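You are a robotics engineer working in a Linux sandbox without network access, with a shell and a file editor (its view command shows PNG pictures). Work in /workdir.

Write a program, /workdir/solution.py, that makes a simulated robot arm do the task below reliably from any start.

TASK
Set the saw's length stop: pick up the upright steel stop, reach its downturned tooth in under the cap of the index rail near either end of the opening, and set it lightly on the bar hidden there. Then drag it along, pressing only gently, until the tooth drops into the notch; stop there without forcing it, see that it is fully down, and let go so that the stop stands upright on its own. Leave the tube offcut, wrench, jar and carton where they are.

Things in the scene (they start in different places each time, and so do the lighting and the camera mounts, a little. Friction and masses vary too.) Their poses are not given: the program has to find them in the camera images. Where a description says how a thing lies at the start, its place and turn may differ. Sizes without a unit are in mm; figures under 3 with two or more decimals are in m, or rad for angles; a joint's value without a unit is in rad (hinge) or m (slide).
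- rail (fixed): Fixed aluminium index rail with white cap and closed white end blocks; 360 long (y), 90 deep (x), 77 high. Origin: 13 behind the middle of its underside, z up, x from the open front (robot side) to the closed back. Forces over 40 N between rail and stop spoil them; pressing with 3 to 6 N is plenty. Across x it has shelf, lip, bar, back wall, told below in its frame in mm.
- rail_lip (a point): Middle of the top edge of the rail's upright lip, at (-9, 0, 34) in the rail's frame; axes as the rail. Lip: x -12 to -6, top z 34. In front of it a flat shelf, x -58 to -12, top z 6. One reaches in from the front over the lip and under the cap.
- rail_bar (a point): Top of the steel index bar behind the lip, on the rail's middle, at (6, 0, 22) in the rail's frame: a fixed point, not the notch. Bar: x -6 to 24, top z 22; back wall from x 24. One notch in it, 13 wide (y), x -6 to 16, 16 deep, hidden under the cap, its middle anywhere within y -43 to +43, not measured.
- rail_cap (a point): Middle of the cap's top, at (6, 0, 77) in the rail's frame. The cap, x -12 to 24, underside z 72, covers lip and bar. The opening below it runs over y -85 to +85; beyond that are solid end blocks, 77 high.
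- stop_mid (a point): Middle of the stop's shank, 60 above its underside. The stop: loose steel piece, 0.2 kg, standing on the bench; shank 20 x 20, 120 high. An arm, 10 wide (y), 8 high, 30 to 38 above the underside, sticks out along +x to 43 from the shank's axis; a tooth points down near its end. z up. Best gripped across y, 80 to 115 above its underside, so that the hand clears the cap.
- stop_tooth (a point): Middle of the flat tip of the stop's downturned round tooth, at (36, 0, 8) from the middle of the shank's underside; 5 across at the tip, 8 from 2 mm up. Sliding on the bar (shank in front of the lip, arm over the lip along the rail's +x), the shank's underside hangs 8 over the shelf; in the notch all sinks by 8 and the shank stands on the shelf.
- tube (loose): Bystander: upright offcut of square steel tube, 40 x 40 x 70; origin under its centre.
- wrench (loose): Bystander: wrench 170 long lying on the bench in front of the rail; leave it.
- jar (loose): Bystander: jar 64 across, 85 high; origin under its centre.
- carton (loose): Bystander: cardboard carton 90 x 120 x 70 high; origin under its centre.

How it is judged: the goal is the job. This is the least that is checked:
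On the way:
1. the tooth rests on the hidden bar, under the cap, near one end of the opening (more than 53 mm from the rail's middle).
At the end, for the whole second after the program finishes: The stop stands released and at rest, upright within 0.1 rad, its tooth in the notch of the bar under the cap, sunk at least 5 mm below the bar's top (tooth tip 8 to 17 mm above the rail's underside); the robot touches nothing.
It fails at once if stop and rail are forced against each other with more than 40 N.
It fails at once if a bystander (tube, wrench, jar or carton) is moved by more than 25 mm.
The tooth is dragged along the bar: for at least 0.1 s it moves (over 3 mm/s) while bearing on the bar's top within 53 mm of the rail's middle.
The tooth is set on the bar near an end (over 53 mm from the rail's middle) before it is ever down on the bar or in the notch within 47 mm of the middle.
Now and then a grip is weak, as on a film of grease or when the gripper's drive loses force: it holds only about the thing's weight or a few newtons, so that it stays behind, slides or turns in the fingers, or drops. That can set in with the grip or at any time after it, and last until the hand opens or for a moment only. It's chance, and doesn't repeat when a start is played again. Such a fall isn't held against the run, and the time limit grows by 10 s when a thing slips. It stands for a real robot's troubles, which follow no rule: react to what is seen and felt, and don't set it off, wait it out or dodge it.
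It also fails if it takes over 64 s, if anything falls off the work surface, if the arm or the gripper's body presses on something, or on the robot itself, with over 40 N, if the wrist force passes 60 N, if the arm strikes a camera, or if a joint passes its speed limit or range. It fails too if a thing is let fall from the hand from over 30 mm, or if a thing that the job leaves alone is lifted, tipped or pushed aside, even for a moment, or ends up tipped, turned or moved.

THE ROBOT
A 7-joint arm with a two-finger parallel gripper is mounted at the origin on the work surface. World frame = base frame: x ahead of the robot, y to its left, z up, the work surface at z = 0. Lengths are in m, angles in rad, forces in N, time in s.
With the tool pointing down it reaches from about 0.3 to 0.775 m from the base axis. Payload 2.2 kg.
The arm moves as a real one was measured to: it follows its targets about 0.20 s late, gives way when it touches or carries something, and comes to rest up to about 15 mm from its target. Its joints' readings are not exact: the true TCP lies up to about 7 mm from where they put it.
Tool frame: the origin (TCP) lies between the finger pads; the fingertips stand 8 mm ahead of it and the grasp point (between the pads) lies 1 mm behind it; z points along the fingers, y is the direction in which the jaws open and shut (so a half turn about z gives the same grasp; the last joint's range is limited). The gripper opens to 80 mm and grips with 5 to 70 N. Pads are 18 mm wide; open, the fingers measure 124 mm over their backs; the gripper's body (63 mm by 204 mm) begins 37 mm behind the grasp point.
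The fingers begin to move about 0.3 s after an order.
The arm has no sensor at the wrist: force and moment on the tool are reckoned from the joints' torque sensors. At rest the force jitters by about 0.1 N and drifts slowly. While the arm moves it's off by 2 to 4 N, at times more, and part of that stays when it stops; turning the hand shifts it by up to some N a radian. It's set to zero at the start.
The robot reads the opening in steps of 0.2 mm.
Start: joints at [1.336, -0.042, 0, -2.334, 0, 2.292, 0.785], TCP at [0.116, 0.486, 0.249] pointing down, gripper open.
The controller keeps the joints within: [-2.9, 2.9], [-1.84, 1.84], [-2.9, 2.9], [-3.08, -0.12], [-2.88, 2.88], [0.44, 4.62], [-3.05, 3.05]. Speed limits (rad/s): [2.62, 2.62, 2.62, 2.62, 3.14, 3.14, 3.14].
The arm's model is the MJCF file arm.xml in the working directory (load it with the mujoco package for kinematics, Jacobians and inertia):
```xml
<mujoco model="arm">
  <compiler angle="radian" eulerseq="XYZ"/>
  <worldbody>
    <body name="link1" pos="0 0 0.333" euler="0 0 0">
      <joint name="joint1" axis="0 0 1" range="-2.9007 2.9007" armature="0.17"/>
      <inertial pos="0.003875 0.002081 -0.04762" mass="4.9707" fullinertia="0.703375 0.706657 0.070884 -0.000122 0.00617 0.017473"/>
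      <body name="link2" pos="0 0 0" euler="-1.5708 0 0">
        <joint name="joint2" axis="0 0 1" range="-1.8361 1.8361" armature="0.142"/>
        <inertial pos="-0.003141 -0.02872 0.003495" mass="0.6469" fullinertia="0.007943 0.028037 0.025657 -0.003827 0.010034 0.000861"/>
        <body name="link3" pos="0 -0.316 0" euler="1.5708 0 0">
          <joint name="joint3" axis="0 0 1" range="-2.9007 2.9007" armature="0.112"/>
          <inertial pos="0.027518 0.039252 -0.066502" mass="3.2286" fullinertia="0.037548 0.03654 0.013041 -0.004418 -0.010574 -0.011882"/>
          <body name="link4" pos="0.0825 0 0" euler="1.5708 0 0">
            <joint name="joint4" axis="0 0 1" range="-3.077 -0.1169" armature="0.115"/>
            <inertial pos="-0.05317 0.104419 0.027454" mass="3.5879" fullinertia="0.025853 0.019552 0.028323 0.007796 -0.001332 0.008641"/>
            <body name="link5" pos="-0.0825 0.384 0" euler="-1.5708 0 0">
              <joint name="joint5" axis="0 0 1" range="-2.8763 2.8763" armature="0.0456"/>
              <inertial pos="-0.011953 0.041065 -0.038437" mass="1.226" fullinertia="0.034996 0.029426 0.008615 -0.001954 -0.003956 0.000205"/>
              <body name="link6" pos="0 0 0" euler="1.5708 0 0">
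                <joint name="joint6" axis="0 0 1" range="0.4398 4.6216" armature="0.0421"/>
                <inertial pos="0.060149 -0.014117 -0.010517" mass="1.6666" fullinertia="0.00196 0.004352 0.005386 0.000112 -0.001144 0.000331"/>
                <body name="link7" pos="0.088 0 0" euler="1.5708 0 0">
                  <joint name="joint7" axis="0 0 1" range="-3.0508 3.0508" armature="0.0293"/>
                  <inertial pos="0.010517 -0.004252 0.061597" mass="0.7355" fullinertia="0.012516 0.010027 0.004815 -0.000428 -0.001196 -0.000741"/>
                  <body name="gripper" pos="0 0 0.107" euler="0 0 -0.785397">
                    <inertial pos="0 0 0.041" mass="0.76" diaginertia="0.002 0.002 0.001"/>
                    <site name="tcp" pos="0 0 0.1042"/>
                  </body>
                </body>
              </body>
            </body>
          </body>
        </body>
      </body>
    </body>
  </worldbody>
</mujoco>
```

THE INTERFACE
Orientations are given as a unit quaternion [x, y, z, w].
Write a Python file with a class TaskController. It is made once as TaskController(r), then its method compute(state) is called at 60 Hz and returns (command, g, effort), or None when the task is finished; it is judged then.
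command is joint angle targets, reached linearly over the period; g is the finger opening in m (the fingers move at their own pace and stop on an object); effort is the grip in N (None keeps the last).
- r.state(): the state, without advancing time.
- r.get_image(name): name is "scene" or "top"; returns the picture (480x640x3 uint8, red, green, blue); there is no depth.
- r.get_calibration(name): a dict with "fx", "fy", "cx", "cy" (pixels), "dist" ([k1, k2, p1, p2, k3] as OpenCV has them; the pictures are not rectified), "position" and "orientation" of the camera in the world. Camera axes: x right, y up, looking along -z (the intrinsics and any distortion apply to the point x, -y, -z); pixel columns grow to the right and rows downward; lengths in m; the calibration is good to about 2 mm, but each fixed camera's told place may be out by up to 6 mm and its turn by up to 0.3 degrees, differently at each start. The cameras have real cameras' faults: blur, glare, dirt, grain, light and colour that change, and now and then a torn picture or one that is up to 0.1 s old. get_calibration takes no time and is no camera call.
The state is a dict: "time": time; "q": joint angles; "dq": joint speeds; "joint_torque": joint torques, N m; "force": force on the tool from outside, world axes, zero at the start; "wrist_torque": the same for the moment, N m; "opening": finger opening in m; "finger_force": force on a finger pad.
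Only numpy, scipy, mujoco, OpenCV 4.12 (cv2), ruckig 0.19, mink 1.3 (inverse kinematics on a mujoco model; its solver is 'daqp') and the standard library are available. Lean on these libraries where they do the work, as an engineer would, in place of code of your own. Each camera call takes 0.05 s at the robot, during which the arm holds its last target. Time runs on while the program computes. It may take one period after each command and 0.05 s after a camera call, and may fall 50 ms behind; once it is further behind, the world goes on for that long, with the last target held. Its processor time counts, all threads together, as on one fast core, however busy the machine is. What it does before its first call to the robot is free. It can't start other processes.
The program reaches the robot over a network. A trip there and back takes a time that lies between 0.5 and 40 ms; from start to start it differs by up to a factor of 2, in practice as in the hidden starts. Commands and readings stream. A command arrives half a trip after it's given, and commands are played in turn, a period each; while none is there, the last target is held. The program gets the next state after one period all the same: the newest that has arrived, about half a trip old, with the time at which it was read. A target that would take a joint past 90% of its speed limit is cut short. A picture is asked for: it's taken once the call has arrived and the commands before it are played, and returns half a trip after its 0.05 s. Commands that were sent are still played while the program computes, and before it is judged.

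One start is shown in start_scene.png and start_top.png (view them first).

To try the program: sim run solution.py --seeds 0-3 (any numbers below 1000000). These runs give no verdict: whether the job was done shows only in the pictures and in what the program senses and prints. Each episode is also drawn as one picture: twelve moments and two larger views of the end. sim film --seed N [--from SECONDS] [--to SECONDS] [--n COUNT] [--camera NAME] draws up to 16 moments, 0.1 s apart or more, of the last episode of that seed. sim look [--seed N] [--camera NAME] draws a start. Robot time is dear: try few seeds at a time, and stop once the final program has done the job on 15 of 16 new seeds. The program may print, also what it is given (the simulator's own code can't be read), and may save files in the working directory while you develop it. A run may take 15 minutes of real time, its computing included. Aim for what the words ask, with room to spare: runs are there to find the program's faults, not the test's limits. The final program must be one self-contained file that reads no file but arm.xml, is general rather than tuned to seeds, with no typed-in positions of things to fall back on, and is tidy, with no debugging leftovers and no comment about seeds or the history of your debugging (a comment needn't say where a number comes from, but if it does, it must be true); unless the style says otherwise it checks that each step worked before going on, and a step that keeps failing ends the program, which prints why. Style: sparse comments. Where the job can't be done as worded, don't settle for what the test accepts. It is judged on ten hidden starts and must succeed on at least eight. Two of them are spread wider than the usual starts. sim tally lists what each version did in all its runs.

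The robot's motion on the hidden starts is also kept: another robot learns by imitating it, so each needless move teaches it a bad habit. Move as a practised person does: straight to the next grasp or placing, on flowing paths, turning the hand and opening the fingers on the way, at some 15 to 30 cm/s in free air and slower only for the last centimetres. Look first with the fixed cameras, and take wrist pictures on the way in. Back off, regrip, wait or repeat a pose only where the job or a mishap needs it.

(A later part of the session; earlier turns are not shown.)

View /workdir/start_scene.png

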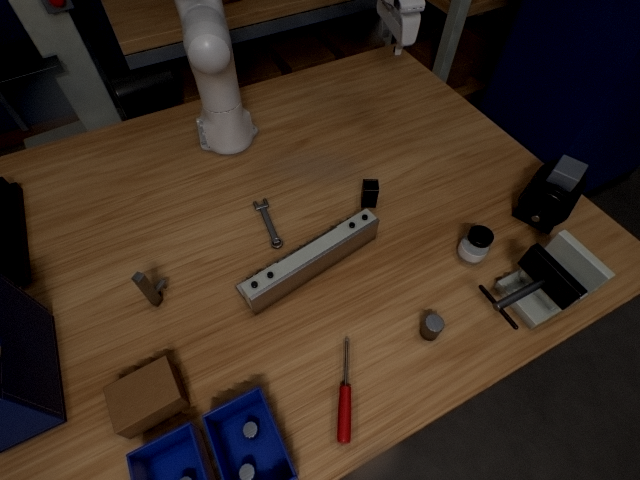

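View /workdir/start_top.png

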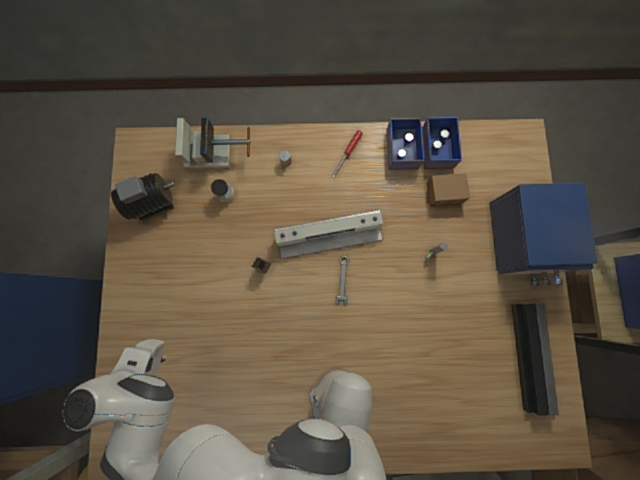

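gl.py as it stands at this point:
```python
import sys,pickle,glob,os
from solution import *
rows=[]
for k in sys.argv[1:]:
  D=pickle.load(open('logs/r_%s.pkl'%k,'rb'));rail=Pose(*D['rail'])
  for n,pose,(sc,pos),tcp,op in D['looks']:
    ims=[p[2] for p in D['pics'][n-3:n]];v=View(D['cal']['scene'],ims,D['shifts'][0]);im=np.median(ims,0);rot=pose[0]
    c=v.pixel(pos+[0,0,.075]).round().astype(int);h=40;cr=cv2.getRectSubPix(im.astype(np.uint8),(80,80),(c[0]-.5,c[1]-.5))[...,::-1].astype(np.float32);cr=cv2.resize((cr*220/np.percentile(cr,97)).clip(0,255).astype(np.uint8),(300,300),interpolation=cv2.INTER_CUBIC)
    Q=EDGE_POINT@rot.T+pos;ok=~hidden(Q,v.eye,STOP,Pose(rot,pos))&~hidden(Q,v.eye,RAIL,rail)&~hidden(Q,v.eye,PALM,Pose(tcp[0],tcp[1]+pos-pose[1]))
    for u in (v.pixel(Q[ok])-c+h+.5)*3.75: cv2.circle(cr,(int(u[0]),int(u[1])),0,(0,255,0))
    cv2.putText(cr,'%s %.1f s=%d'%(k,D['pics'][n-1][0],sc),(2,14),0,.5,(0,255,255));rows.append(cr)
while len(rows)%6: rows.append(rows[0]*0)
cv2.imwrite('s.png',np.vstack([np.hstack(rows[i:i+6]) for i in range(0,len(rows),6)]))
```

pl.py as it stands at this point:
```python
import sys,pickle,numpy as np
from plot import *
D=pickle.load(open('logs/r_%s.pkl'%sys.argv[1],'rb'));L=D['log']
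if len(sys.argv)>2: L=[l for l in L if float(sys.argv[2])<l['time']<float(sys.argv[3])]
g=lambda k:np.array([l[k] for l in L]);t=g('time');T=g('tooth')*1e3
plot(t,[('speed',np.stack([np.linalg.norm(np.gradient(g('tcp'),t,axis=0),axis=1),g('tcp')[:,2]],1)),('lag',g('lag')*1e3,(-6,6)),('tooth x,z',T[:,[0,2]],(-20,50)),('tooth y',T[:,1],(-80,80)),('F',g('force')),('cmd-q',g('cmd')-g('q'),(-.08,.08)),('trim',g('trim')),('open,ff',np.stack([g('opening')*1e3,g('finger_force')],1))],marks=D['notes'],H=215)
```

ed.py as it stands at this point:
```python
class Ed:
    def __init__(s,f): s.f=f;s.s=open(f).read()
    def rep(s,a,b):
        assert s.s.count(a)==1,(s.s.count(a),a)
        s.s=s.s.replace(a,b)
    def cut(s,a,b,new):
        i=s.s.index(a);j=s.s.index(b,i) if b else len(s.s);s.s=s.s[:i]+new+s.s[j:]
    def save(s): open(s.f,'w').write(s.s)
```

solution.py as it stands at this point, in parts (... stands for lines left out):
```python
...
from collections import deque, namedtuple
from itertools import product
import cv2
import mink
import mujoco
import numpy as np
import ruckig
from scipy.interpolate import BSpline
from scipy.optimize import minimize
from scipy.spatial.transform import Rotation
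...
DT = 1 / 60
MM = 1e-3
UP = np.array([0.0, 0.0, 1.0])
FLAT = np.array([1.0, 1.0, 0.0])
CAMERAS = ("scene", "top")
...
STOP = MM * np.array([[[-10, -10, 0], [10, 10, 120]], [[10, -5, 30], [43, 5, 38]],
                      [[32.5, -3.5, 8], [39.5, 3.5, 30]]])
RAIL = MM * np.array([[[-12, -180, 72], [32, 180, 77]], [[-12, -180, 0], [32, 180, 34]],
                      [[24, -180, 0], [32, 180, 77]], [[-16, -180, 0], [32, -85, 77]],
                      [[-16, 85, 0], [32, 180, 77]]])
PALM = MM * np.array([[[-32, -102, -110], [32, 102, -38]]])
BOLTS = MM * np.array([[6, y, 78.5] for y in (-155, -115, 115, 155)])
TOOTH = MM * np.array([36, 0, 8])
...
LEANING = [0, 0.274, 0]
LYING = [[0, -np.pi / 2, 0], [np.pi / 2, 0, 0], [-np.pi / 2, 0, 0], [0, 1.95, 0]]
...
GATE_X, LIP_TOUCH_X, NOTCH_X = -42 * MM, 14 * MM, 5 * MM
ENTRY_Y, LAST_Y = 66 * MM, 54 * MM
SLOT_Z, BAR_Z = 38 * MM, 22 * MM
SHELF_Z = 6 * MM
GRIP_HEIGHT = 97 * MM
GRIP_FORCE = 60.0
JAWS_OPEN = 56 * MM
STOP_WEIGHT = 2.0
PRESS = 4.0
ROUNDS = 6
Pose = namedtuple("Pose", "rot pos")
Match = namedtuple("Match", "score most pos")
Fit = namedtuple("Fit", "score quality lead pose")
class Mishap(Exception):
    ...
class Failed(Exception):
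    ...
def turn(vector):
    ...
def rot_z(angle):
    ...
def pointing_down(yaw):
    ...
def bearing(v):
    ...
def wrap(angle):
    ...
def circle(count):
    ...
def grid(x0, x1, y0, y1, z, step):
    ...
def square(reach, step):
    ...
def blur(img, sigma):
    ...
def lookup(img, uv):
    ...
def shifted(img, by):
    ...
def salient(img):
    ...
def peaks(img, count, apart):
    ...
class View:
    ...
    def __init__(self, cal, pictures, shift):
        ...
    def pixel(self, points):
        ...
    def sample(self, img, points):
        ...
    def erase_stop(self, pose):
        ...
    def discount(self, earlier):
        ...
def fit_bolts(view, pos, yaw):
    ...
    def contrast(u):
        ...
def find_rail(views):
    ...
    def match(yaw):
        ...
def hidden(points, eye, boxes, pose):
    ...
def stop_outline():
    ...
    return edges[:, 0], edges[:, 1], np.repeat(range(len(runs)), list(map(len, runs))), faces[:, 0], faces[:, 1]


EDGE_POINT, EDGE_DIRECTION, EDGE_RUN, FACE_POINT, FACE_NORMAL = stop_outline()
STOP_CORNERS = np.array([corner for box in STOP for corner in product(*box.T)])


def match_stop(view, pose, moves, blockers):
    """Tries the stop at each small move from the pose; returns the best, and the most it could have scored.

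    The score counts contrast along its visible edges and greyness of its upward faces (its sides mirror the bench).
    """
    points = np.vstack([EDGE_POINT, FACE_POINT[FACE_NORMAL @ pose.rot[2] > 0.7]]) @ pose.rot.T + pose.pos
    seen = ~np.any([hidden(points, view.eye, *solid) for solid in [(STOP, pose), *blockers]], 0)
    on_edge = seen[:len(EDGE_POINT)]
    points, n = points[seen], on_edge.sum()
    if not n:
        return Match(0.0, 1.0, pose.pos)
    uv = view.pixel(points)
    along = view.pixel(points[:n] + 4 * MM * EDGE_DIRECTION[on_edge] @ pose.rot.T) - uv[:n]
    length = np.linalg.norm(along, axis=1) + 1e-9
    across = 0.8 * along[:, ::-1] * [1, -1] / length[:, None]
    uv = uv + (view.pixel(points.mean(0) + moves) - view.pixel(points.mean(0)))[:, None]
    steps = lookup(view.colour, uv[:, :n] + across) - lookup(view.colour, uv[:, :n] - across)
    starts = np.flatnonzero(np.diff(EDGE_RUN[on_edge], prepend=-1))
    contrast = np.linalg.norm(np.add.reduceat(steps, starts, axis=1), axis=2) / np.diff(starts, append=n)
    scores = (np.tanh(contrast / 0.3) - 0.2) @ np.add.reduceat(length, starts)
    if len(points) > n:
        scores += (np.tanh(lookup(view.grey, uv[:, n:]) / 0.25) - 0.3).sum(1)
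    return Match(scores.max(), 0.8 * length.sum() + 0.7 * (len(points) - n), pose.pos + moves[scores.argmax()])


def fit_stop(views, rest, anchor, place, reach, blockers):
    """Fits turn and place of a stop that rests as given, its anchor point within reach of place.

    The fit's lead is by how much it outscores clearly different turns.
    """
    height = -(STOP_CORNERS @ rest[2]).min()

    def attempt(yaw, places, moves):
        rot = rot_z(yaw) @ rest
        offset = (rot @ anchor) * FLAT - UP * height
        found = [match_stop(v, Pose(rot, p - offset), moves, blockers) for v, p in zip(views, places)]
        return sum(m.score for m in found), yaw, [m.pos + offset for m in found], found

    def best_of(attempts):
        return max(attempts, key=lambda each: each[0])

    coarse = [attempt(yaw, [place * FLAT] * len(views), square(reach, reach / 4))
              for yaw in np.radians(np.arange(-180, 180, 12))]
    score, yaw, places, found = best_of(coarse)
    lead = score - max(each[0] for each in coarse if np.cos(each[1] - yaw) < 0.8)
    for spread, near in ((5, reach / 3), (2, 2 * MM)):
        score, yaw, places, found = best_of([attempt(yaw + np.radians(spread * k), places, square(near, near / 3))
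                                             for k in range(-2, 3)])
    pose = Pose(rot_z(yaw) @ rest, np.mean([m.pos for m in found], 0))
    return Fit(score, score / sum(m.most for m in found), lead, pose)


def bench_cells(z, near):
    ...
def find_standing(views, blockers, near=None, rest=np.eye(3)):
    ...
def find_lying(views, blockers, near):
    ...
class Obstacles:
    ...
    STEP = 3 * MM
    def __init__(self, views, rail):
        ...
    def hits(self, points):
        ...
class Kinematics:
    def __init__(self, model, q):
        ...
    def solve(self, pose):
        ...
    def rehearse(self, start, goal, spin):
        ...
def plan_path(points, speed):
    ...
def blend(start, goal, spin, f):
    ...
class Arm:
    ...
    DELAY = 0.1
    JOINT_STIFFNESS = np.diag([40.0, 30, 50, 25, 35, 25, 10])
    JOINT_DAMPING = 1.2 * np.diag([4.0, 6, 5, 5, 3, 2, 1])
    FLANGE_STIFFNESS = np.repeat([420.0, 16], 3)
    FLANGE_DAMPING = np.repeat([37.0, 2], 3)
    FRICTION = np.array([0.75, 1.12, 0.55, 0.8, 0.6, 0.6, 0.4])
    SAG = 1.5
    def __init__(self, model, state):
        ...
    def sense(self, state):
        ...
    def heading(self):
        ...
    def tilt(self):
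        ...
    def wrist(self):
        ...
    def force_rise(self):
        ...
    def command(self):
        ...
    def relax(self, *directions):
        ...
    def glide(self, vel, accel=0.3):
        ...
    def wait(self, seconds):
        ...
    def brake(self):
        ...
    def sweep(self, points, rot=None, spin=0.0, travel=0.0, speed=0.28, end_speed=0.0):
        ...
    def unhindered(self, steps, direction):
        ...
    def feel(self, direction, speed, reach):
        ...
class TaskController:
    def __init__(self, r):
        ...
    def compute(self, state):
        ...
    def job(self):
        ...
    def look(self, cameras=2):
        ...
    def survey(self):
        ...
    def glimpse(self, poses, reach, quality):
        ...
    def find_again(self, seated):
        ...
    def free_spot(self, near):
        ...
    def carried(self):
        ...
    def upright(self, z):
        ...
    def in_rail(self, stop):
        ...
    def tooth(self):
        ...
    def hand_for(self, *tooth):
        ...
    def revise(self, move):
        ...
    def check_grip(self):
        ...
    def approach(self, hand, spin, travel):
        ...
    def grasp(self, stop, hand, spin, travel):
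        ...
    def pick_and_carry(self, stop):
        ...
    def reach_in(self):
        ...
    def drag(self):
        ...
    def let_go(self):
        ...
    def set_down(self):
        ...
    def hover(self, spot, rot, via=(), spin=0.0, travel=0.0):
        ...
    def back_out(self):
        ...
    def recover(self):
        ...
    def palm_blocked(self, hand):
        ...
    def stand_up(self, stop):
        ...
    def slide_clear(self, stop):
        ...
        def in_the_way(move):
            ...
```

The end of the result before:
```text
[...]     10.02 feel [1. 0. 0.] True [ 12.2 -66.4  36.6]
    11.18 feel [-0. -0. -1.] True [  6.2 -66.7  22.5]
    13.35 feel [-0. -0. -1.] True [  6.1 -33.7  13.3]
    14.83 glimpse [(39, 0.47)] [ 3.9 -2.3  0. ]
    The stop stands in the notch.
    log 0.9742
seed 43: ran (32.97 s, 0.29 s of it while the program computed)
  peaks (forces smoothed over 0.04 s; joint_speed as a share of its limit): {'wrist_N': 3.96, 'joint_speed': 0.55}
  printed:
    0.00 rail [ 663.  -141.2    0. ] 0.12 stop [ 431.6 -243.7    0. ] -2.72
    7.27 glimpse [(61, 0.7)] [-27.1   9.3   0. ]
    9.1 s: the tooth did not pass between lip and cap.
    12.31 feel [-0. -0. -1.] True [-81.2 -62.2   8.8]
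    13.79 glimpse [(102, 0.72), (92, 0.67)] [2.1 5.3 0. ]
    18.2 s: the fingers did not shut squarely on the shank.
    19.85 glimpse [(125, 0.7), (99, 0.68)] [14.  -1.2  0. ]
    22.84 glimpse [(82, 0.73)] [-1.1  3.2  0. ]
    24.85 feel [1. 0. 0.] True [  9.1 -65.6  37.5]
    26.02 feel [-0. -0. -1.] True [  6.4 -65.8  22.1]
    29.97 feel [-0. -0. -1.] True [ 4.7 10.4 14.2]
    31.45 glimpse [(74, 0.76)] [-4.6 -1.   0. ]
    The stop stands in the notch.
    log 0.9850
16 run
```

```bash
cd /workdir; cat > ev.py <<'E'
import pickle,glob,sys
import solution as S
from solution import *
np.set_printoptions(precision=1,suppress=True,linewidth=190)
def cases():
  out=[]
  for f in sorted(glob.glob('logs/r_*')):
    D=pickle.load(open(f,'rb'));rail=Pose(*D['rail']);L=D['log'];T=np.array([l['time'] for l in L]);TO=np.array([l['tooth'] for l in L])
    v0=View(D['cal']['scene'],[x[2] for x in D['pics'] if x[1]=='scene'][:3],D['shifts'][0])
    for j,(n,pose,(sc,pos),tcp,op) in enumerate(D['looks']):
      t,_,_,_,tag=D['pics'][n-1]
      if tag!='reach_in': continue
      nxt=[x for x in D['notes'] if x[0]>t+.01][0]
      if nxt[1]!='drag' or (j+1<len(D['looks']) and [x for x in D['notes'] if x[0]>nxt[0]][0][1]!='let_go'): continue
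      i=np.searchsorted(T,nxt[0])-2;i0=np.searchsorted(T,t)-1
      off=lambda i:TO[i]-(L[i]['tcp']-rail.pos)@rail.rot
      dx=(off(i)-off(i0))[0]
      n2,p2,(s2,pos2),_,_=D['looks'][j+1];dy=(off(i)-off(i0))[1]+((pos2-p2[1])@rail.rot)[1]
      g=[l for l in L if l['tooth'].any()][0];hold=L[i0]
      th=bearing(g['rot'][:,0])-bearing(hold['rot'][:,0])+bearing(rail.rot[:,0])
      out.append(dict(f=f,v=View(D['cal']['scene'],[x[2] for x in D['pics'][n-3:n]],D['shifts'][0]),v0=v0,pose=Pose(*pose),tcp=Pose(*tcp),rail=rail,true=np.array([dx,dy])*1e3,first=j==0,th=th,gp=g['tcp']))
  return out
if __name__=='__main__':
  C=cases();A=[];b=[]
  for c in C:
    if not c['first']: continue
    rho=bearing(c['rail'].rot[:,0]);xs=rot_z(c['th'])[:,0];Rg=rot_z(bearing(c['gp']));Rr=rot_z(bearing(c['pose'].pos))
    A+=[(c['rail'].rot[:,0]@Rr-xs@Rg)[:2],(c['rail'].rot[:,1]@Rr)[:2]];b+=list(c['true'])
    print(c['f'],round(wrap(c['th']),2),c['true'])
  A=np.array(A);b=np.array(b);x=np.linalg.lstsq(A,b,rcond=None)[0];r=b-A@x;print(len(b)//2,x,np.sqrt(np.diag(np.linalg.inv(A.T@A)))*r.std(),'rms',np.sqrt((b**2).reshape(-1,2).mean(0)),r.reshape(-1,2).std(0))
E
python3 ev.py
```

```text
logs/r_0.9635.pkl -0.91 [ 0.2 -1.5]
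logs/r_0.9653.pkl -1.87 [-3.8 15.6]
logs/r_0.9680.pkl -1.77 [-4.1  4.9]
logs/r_0.9684.pkl 2.77 [-14.8   5.6]
logs/r_0.9742.pkl 1.67 [-6.1 -4.1]
logs/r_0.9778.pkl -0.16 [ 3.4 -1.2]
logs/r_0.9791.pkl -2.6 [-7.2  5.5]
logs/r_0.9875.pkl 1.42 [ 0.9 -4.6]
logs/r_0.9888.pkl -1.33 [1.8 2.8]
logs/r_0.9909.pkl 1.88 [-8.1  5.1]
logs/r_0.9938.pkl 0.12 [-1.7  1.1]
logs/r_0.9943.pkl 1.52 [3.6 1. ]
logs/r_1.0001.pkl -1.59 [-6.1 14.2]
logs/r_1.0003.pkl 0.24 [-0.3  2.1]
14 [-4.7  1.9] [1.2 1. ] rms [5.8 6.6] [3.4 5.8]
```

```bash
cd /workdir; python3 gl.py 0.9653 1.0001 0.9680 0.9888 0.9938 0.9850 0.9635; python3 pl.py 0.9653 4 18
```

View /workdir/s.png

View /workdir/m.png

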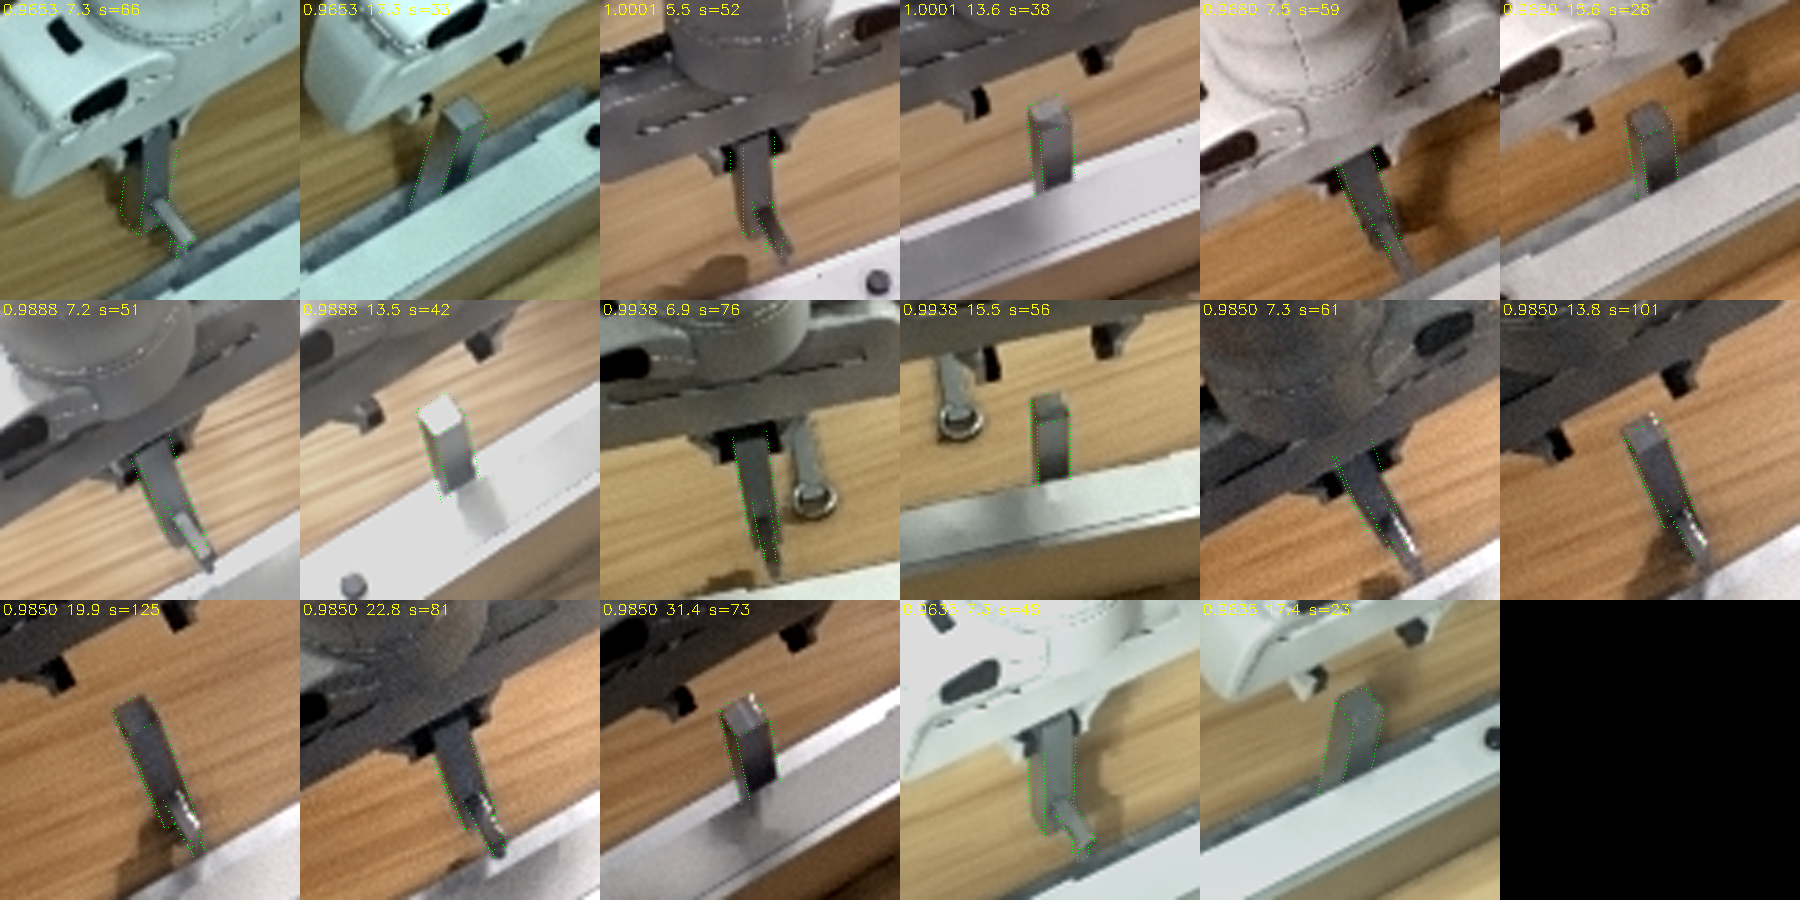

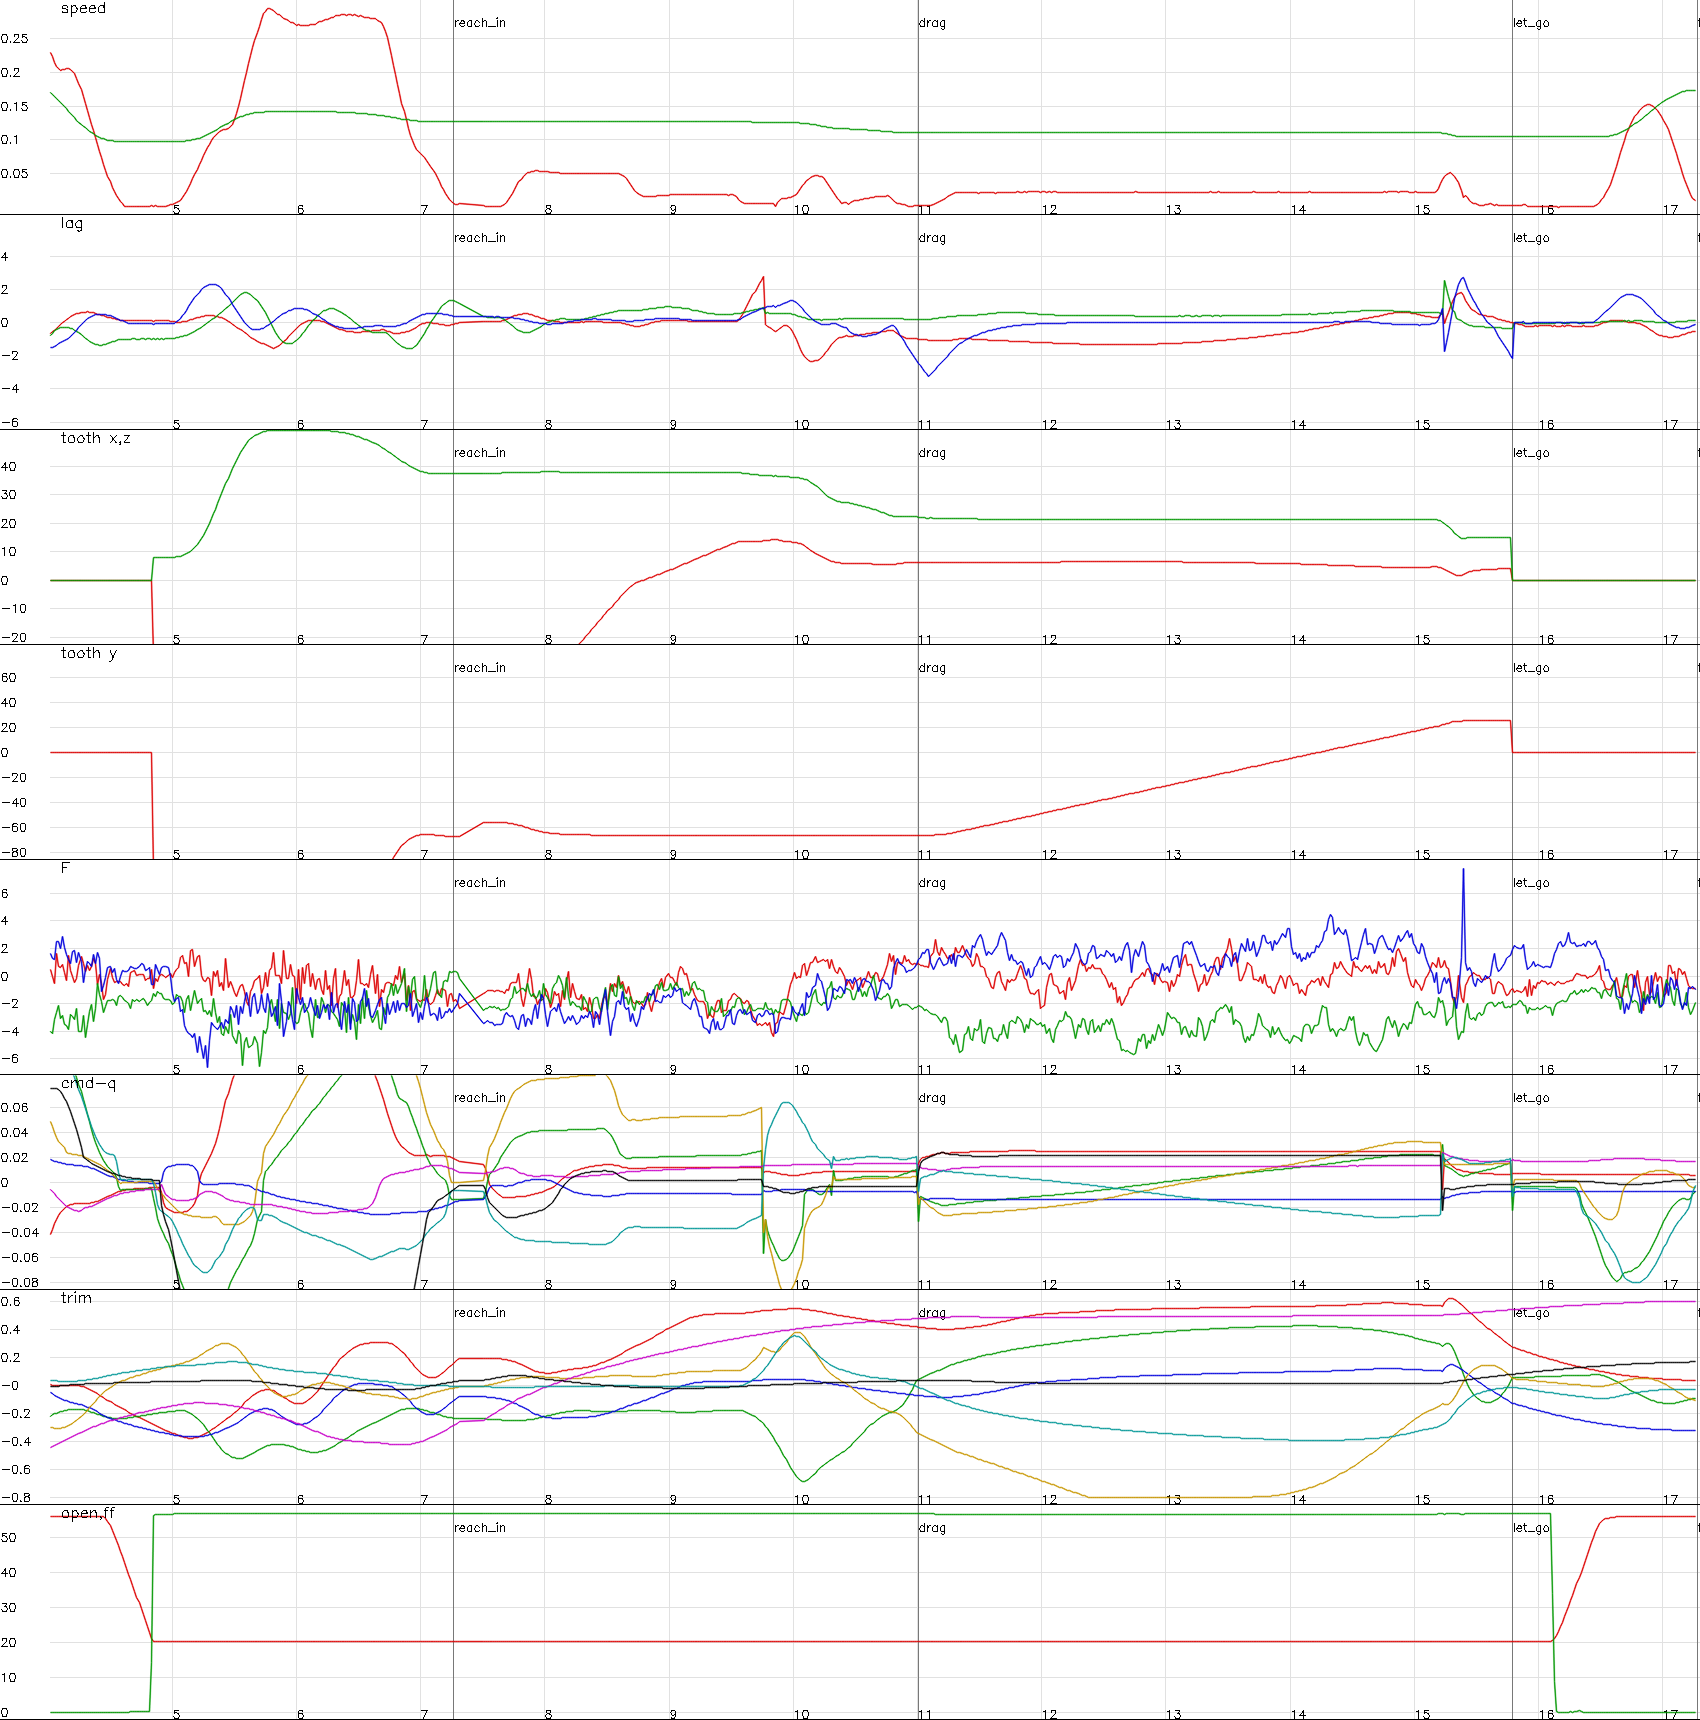

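```bash
cd /workdir; cat > ev2.py <<'E'
from ev import *
C=cases();A=[];b=[]
def rows(th,rho,gp,rp):
    R=rot_z(rho);S_=rot_z(th);Rg=rot_z(bearing(gp));Rr=rot_z(bearing(rp))
    return (R[:,0]@Rr-S_[:,0]@Rg)[:2],(R[:,1]@Rr)[:2],(S_[:,1]@Rg)[:2]
X=[];Y=[]
for c in C:
    if c['first']:
        x,y1,y2=rows(c['th'],bearing(c['rail'].rot[:,0]),c['gp'],c['pose'].pos);X.append((x,c['true'][0]));Y.append((y1,y2,c['true'][1]))
for f in glob.glob('old/r_*'):
    D=pickle.load(open(f,'rb'));V=D['vars'];L=D['log'];tl=[t for t,n in D['notes'] if n=='lip'][0];l=[l for l in L if l['time']>=tl][0];g=[l for l in L if l['tooth'].any()][0]
    th=bearing((g['rot']@V['held_rot'])[:,0]);X.append((rows(th,bearing(V['rail_rot'][:,0]),g['tcp'],l['tcp'])[0],14-l['tooth'][0]*1e3))
for r in(None,0,.5,1):
    A=np.array([x for x,_ in X]+([] if r is None else [a-r*b for a,b,_ in Y]));b=np.array([y for _,y in X]+([] if r is None else [y for *_,y in Y]))
    x=np.linalg.lstsq(A,b,rcond=None)[0];e=b-A@x;print(r,len(b),x,np.sqrt(np.diag(np.linalg.inv(A.T@A)))*e.std(),np.sqrt((b**2).mean()).round(1),e.std().round(1))

def air_points(d):
    P=[]
    for lo,hi in STOP:
        lo=lo-d;hi=hi+d
        for a in range(3):
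            for s1,s2 in product((0,1),repeat=2):
                for t in np.arange(lo[a]+.001,hi[a],.004):
                    p=np.zeros(3);p[a]=t;p[(a+1)%3]=(lo,hi)[s1][(a+1)%3];p[(a+2)%3]=(lo,hi)[s2][(a+2)%3];P.append(p)
    return np.array(P)
def score(c,w_air,w_in,d,disc):
    view=c['v'];pose=c['pose'];bl=[(RAIL,c['rail']),(PALM,c['tcp'])];moves=square(.026,.001)
    grey=view.grey*(1-np.tanh(np.maximum(c['v0'].grey,0)/.15)) if disc else view.grey
    import re
    tot=c.setdefault('base',None)
    if tot is None:
        src=open('solution.py').read();src=src[src.index('def match_stop'):src.index('def fit_stop')];src=re.sub(r'    return Match\(scores.*','    return scores',src);ns=dict(vars(S));exec(src,ns);tot=c['base']=ns['match_stop'](view,pose,moves,bl)
    P=air_points(d*MM)@pose.rot.T+pose.pos;far=P+(P-view.eye)*.3
    big=STOP+np.array([-1,1])[:,None]*(d-1)*MM
    ok=~hidden(far,view.eye,big,pose)
    for b in bl: ok&=~hidden(P,view.eye,*b)
    P=P[ok];P=P[(P-pose.pos)[:,2]<.06];uv=view.pixel(P)+(view.pixel(P.mean(0)+moves)-view.pixel(P.mean(0)))[:,None]
    s=tot-w_air*np.tanh(np.maximum(lookup(grey,uv),0)/.25).sum(1)
    return (moves[s.argmax()]@c['rail'].rot)[:2]*1e3-c['true']
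for a in[(0,0,4,0),(1,0,4,0),(1,0,4,1),(2,0,4,1),(1,0,3,1),(2,0,3,1),(1,0,6,1),(2,0,6,1)]:
    e=np.array([score(c,*a) for c in C]);print(a,e[:,0].round(),'mean',e.mean(0),'sd',e.std(0))
E
python3 ev2.py
```

```text
None 27 [-5.6  0.4] [0.7 0.9] 6.8 3.6
0 41 [-5.3  1.8] [0.9 0.8] 6.8 4.5
0.5 41 [-5.4  2. ] [0.7 0.8] 6.8 4.1
1 41 [-4.9  2.2] [0.7 0.7] 6.8 4.1
(0, 0, 4, 0) [ -1.  -0. -18.   1.  -1.  -3.  -2.  -3.  -8.   0.  -7.  -6.  -2.  -4. -16.  -6.  -6.  -4. -15.  -1.   0.  -2. -16.  -6.  -1. -12.  -2.] mean [-5.3  0.5] sd [5.4 2.4]
(1, 0, 4, 0) [ -2.  -1. -17.   1.  -1.  -3.  -2.  -3. -15.  -3.  -2.  -5.  -4.  -4. -16.  -6.  -6.  -5. -12.  -2.  -1.  -2. -15.  -6.  -1. -11.  -3.] mean [-5.5  0.7] sd [5.1 2.3]
(1, 0, 4, 1) [ -1.   0.  -7.   1.  -1.  -3.  -1.  -3.  -8.   1.  -2.  -4.  -2.  -4. -15.  -6.  -6.  -4. -10.  -1.   0.   1. -15.  -4.  -1.  -7.  -2.] mean [-3.9  0.5] sd [4.2 2.2]
(2, 0, 4, 1) [ -1.   0.  -3.   1.  -1.  -3.  -1.  -1.  -8.   1.  -2.  -4.  -2.  -4.  -6.  -6.  -6.  -4. -10.  -1.   0.   2. -14.  -3.  -1.  -7.  -2.] mean [-3.2  0.5] sd [3.6 2.2]
(1, 0, 3, 1) [ -1.   0.  -7.   1.  -1.  -3.   1.  -2.  -8.   1.  -2.  -4.  -2.  -4.  -3.  -6.  -6.  -4.  -9.   2.   0.   1. -15.  -3.  -1.  -7.  -2.] mean [-3.2  0.5] sd [3.7 2.2]
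(2, 0, 3, 1) [ -1.   0.  -6.   1.  -0.  -3.   2.  -2.  -8.   1.  -2.  -0.  -2.  -4.  -3.  -6.  -6.  -4.  -9.   2.   0.   1. -15.  -2.  -1.  -7.  -1.] mean [-2.8  0.4] sd [3.8 2.3]
(1, 0, 6, 1) [ -1.  -0. -18.   1.  -1.  -3.  -2.  -3.  -8.   0.  -7.  -6.  -2.  -4. -16.  -6.  -6.  -4. -12.  -1.   0.   2. -16.  -6.  -1. -12.  -2.] mean [-5.   0.5] sd [5.4 2.3]
(2, 0, 6, 1) [ -1.  -1. -17.   1.  -1.  -4.  -2.  -3.  -8.   0.  -7.  -6.  -2.  -4. -16.  -6.  -6.  -4. -12.   2.   0.   2. -16.  -6.  -4. -12.  -2.] mean [-5.1  0.6] sd [5.3 2.3]
```

```bash
cd /workdir; python3 - <<'E'
from ed import Ed
e=Ed('ev2.py')
e.rep("    return (moves[s.argmax()]","""    x,y1,y2=rows(c['th'],bearing(c['rail'].rot[:,0]),c['gp'],c['pose'].pos) if c['first'] else rows(0,0,c['pose'].pos,c['pose'].pos)
    k=np.array([-5.3,1.8]);s=s-w_in*(((moves@c['rail'].rot)[:,:2]*1e3-[x@k,(y1-.5*y2)@k])**2).sum(1)
    return (moves[s.argmax()]""")
e.cut("for a in[(0,0,4,0)","    e=np.array","for a in[(0,l,3,1) for l in(0,.02,.04,.07,.1)]+[(2,l,3,1) for l in(.02,.04,.07)]:\n");e.save()
E
python3 ev2.py | tail -8; python3 pl.py 0.9850 11 24
```

View /workdir/m.png

```text
(0, 0, 3, 1) [ -1.  -0. -18.   1.  -1.  -3.  -2.  -3.  -8.   0.  -7.  -6.  -2.  -4. -16.  -6.  -6.  -4. -15.  -1.   0.  -2. -16.  -6.  -1. -12.  -2.] mean [-5.3  0.5] sd [5.4 2.4]
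(0, 0.02, 3, 1) [ -1.  -0.  -3.   1.  -1.  -3.  -2.  -3.  -8.   0.  -2.  -6.  -2.  -4.  -6.  -6.  -6.  -4.  -9.  -1.   0.  -2. -14.  -6.  -1.  -7.  -2.] mean [-3.7  0.5] sd [3.3 2.3]
(0, 0.04, 3, 1) [ -1.  -0.  -3.   1.  -1.  -3.  -1.  -3.  -7.   1.  -2.  -5.  -1.  -4.  -4.  -6.  -6.  -4.  -9.  -1.   0.  -2. -12.  -6.  -1.  -7.  -2.] mean [-3.3  0.5] sd [3.1 2.3]
(0, 0.07, 3, 1) [-1. -0. -2.  1. -0. -3. -1. -3. -7.  1. -2. -4. -1. -4. -4. -6. -5. -4. -4. -1.  1. -2. -2. -6. -1. -7. -2.] mean [-2.6  0.4] sd [2.4 2.3]
(0, 0.1, 3, 1) [-1. -0.  0.  2. -0. -3. -1. -3. -7.  1. -1. -4. -1. -3. -4. -5. -5. -4. -4. -1.  1. -2. -2. -6. -1. -7. -2.] mean [-2.4  0.4] sd [2.4 2.4]
(2, 0.02, 3, 1) [ -1.   0.  -3.   1.  -0.  -3.   2.  -2.  -8.   1.  -1.  -0.  -2.  -4.  -3.  -6.  -5.  -4.  -9.   2.   0.   1. -14.  -3.  -1.  -7.  -1.] mean [-2.6  0.5] sd [3.6 2.2]
(2, 0.04, 3, 1) [ -1.  -0.  -3.   1.  -0.  -3.   2.  -2.  -8.   1.  -1.  -0.  -1.  -3.  -3.  -6.  -5.  -4.  -5.   2.   0.  -0. -11.  -3.  -1.  -7.  -1.] mean [-2.3  0.4] sd [3.  2.3]
(2, 0.07, 3, 1) [-1. -0. -2.  1. -0. -3.  2. -2. -7.  1. -1. -0. -1. -3. -3. -6. -5. -4. -5.  2.  1. -0. -2. -3. -1. -6. -1.] mean [-1.9  0.4] sd [2.5 2.3]
```

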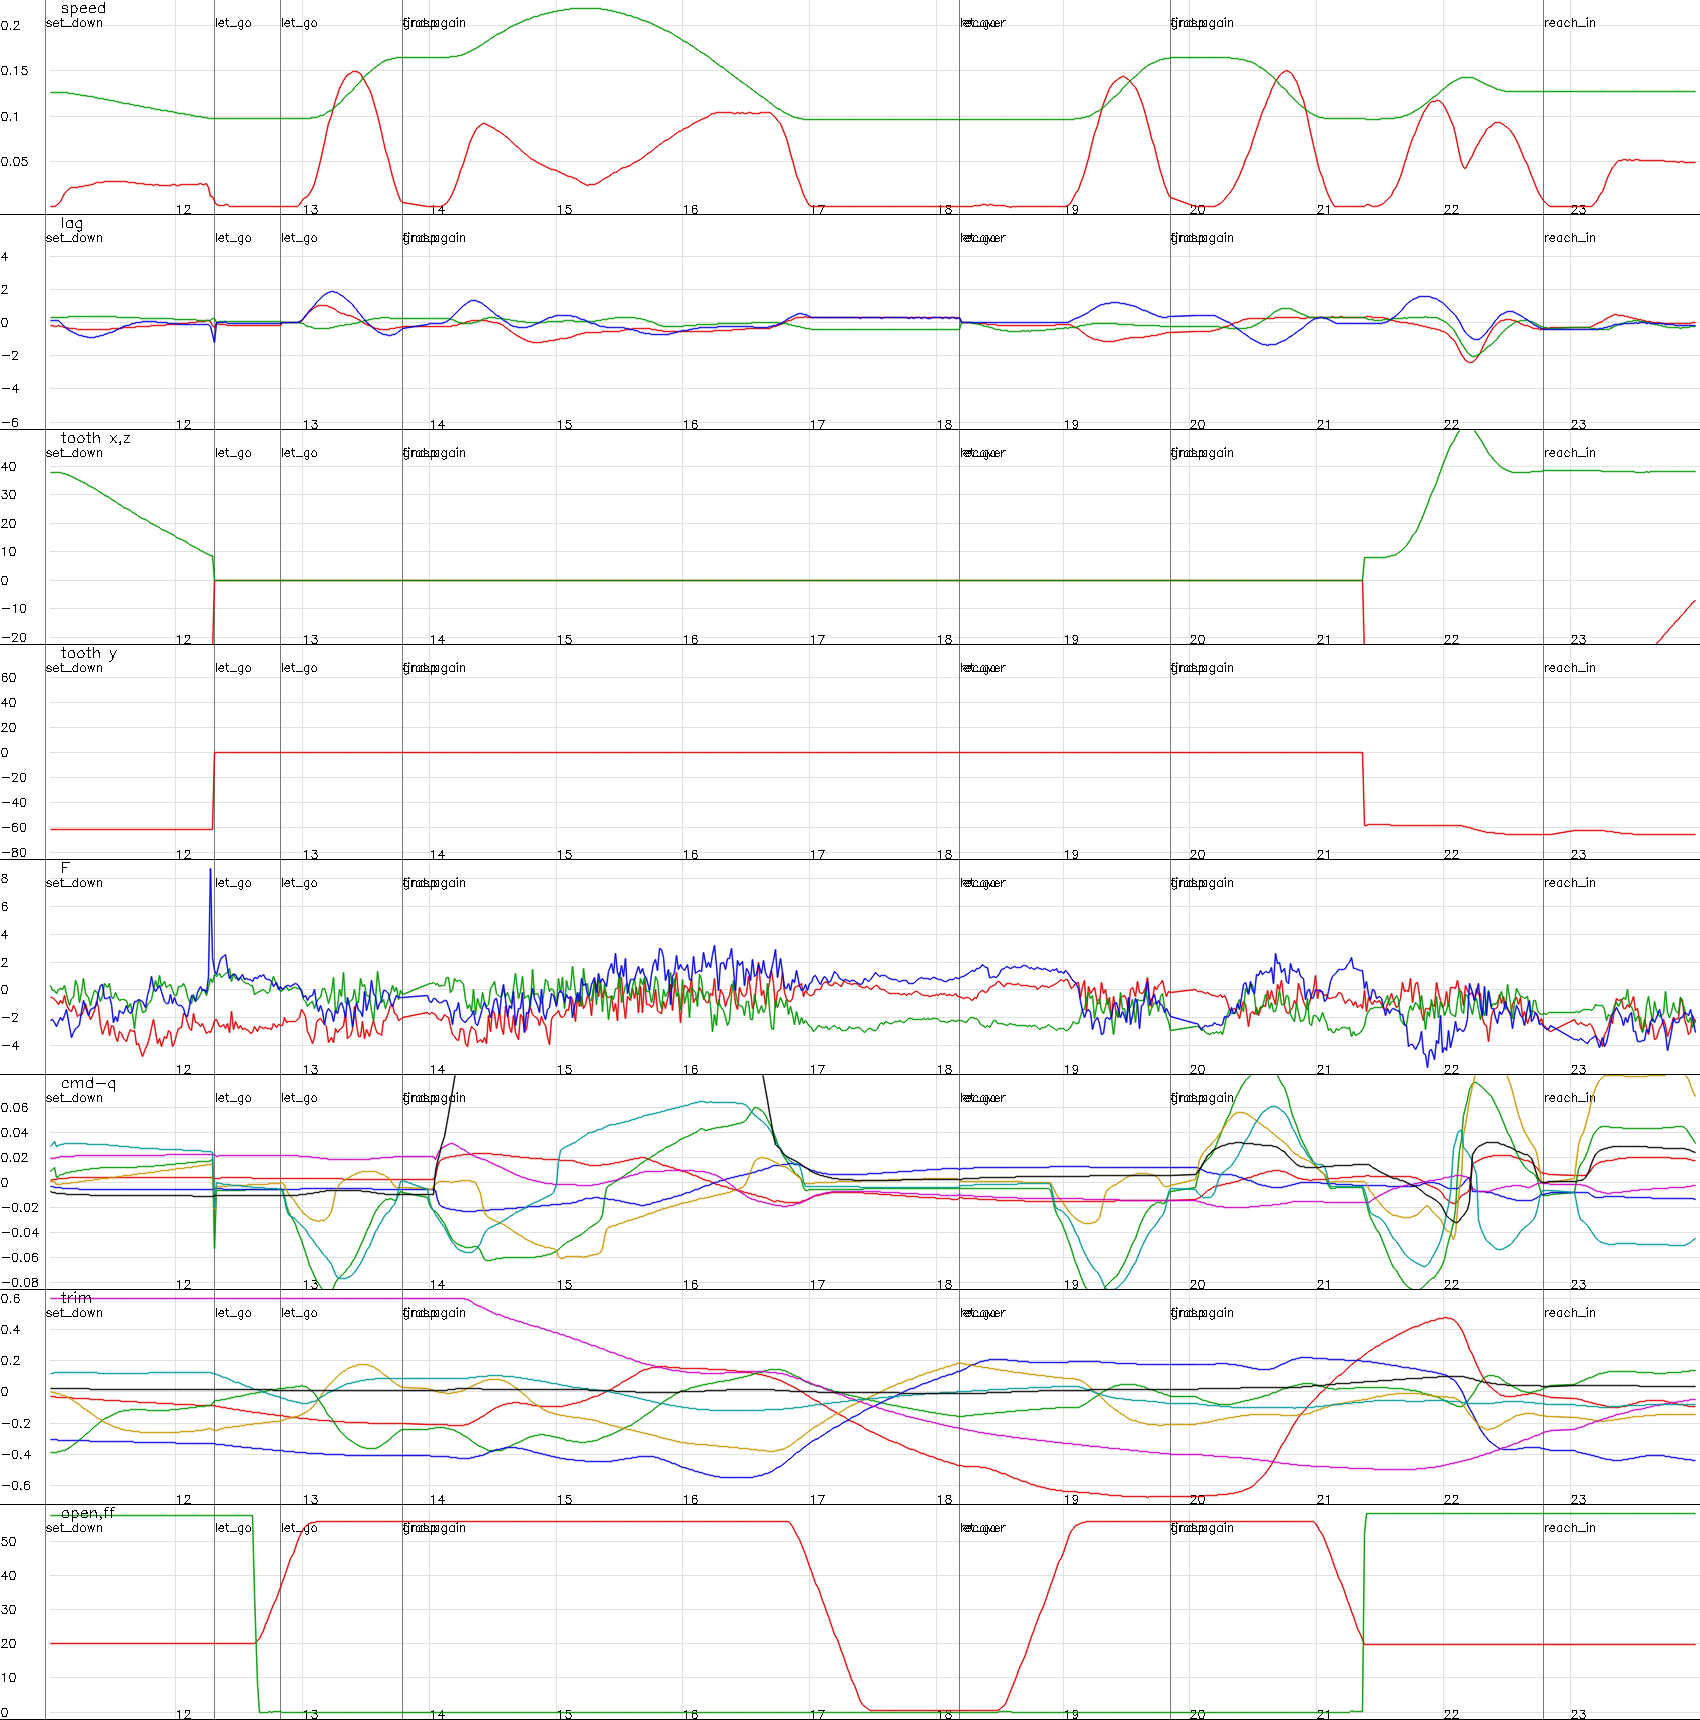

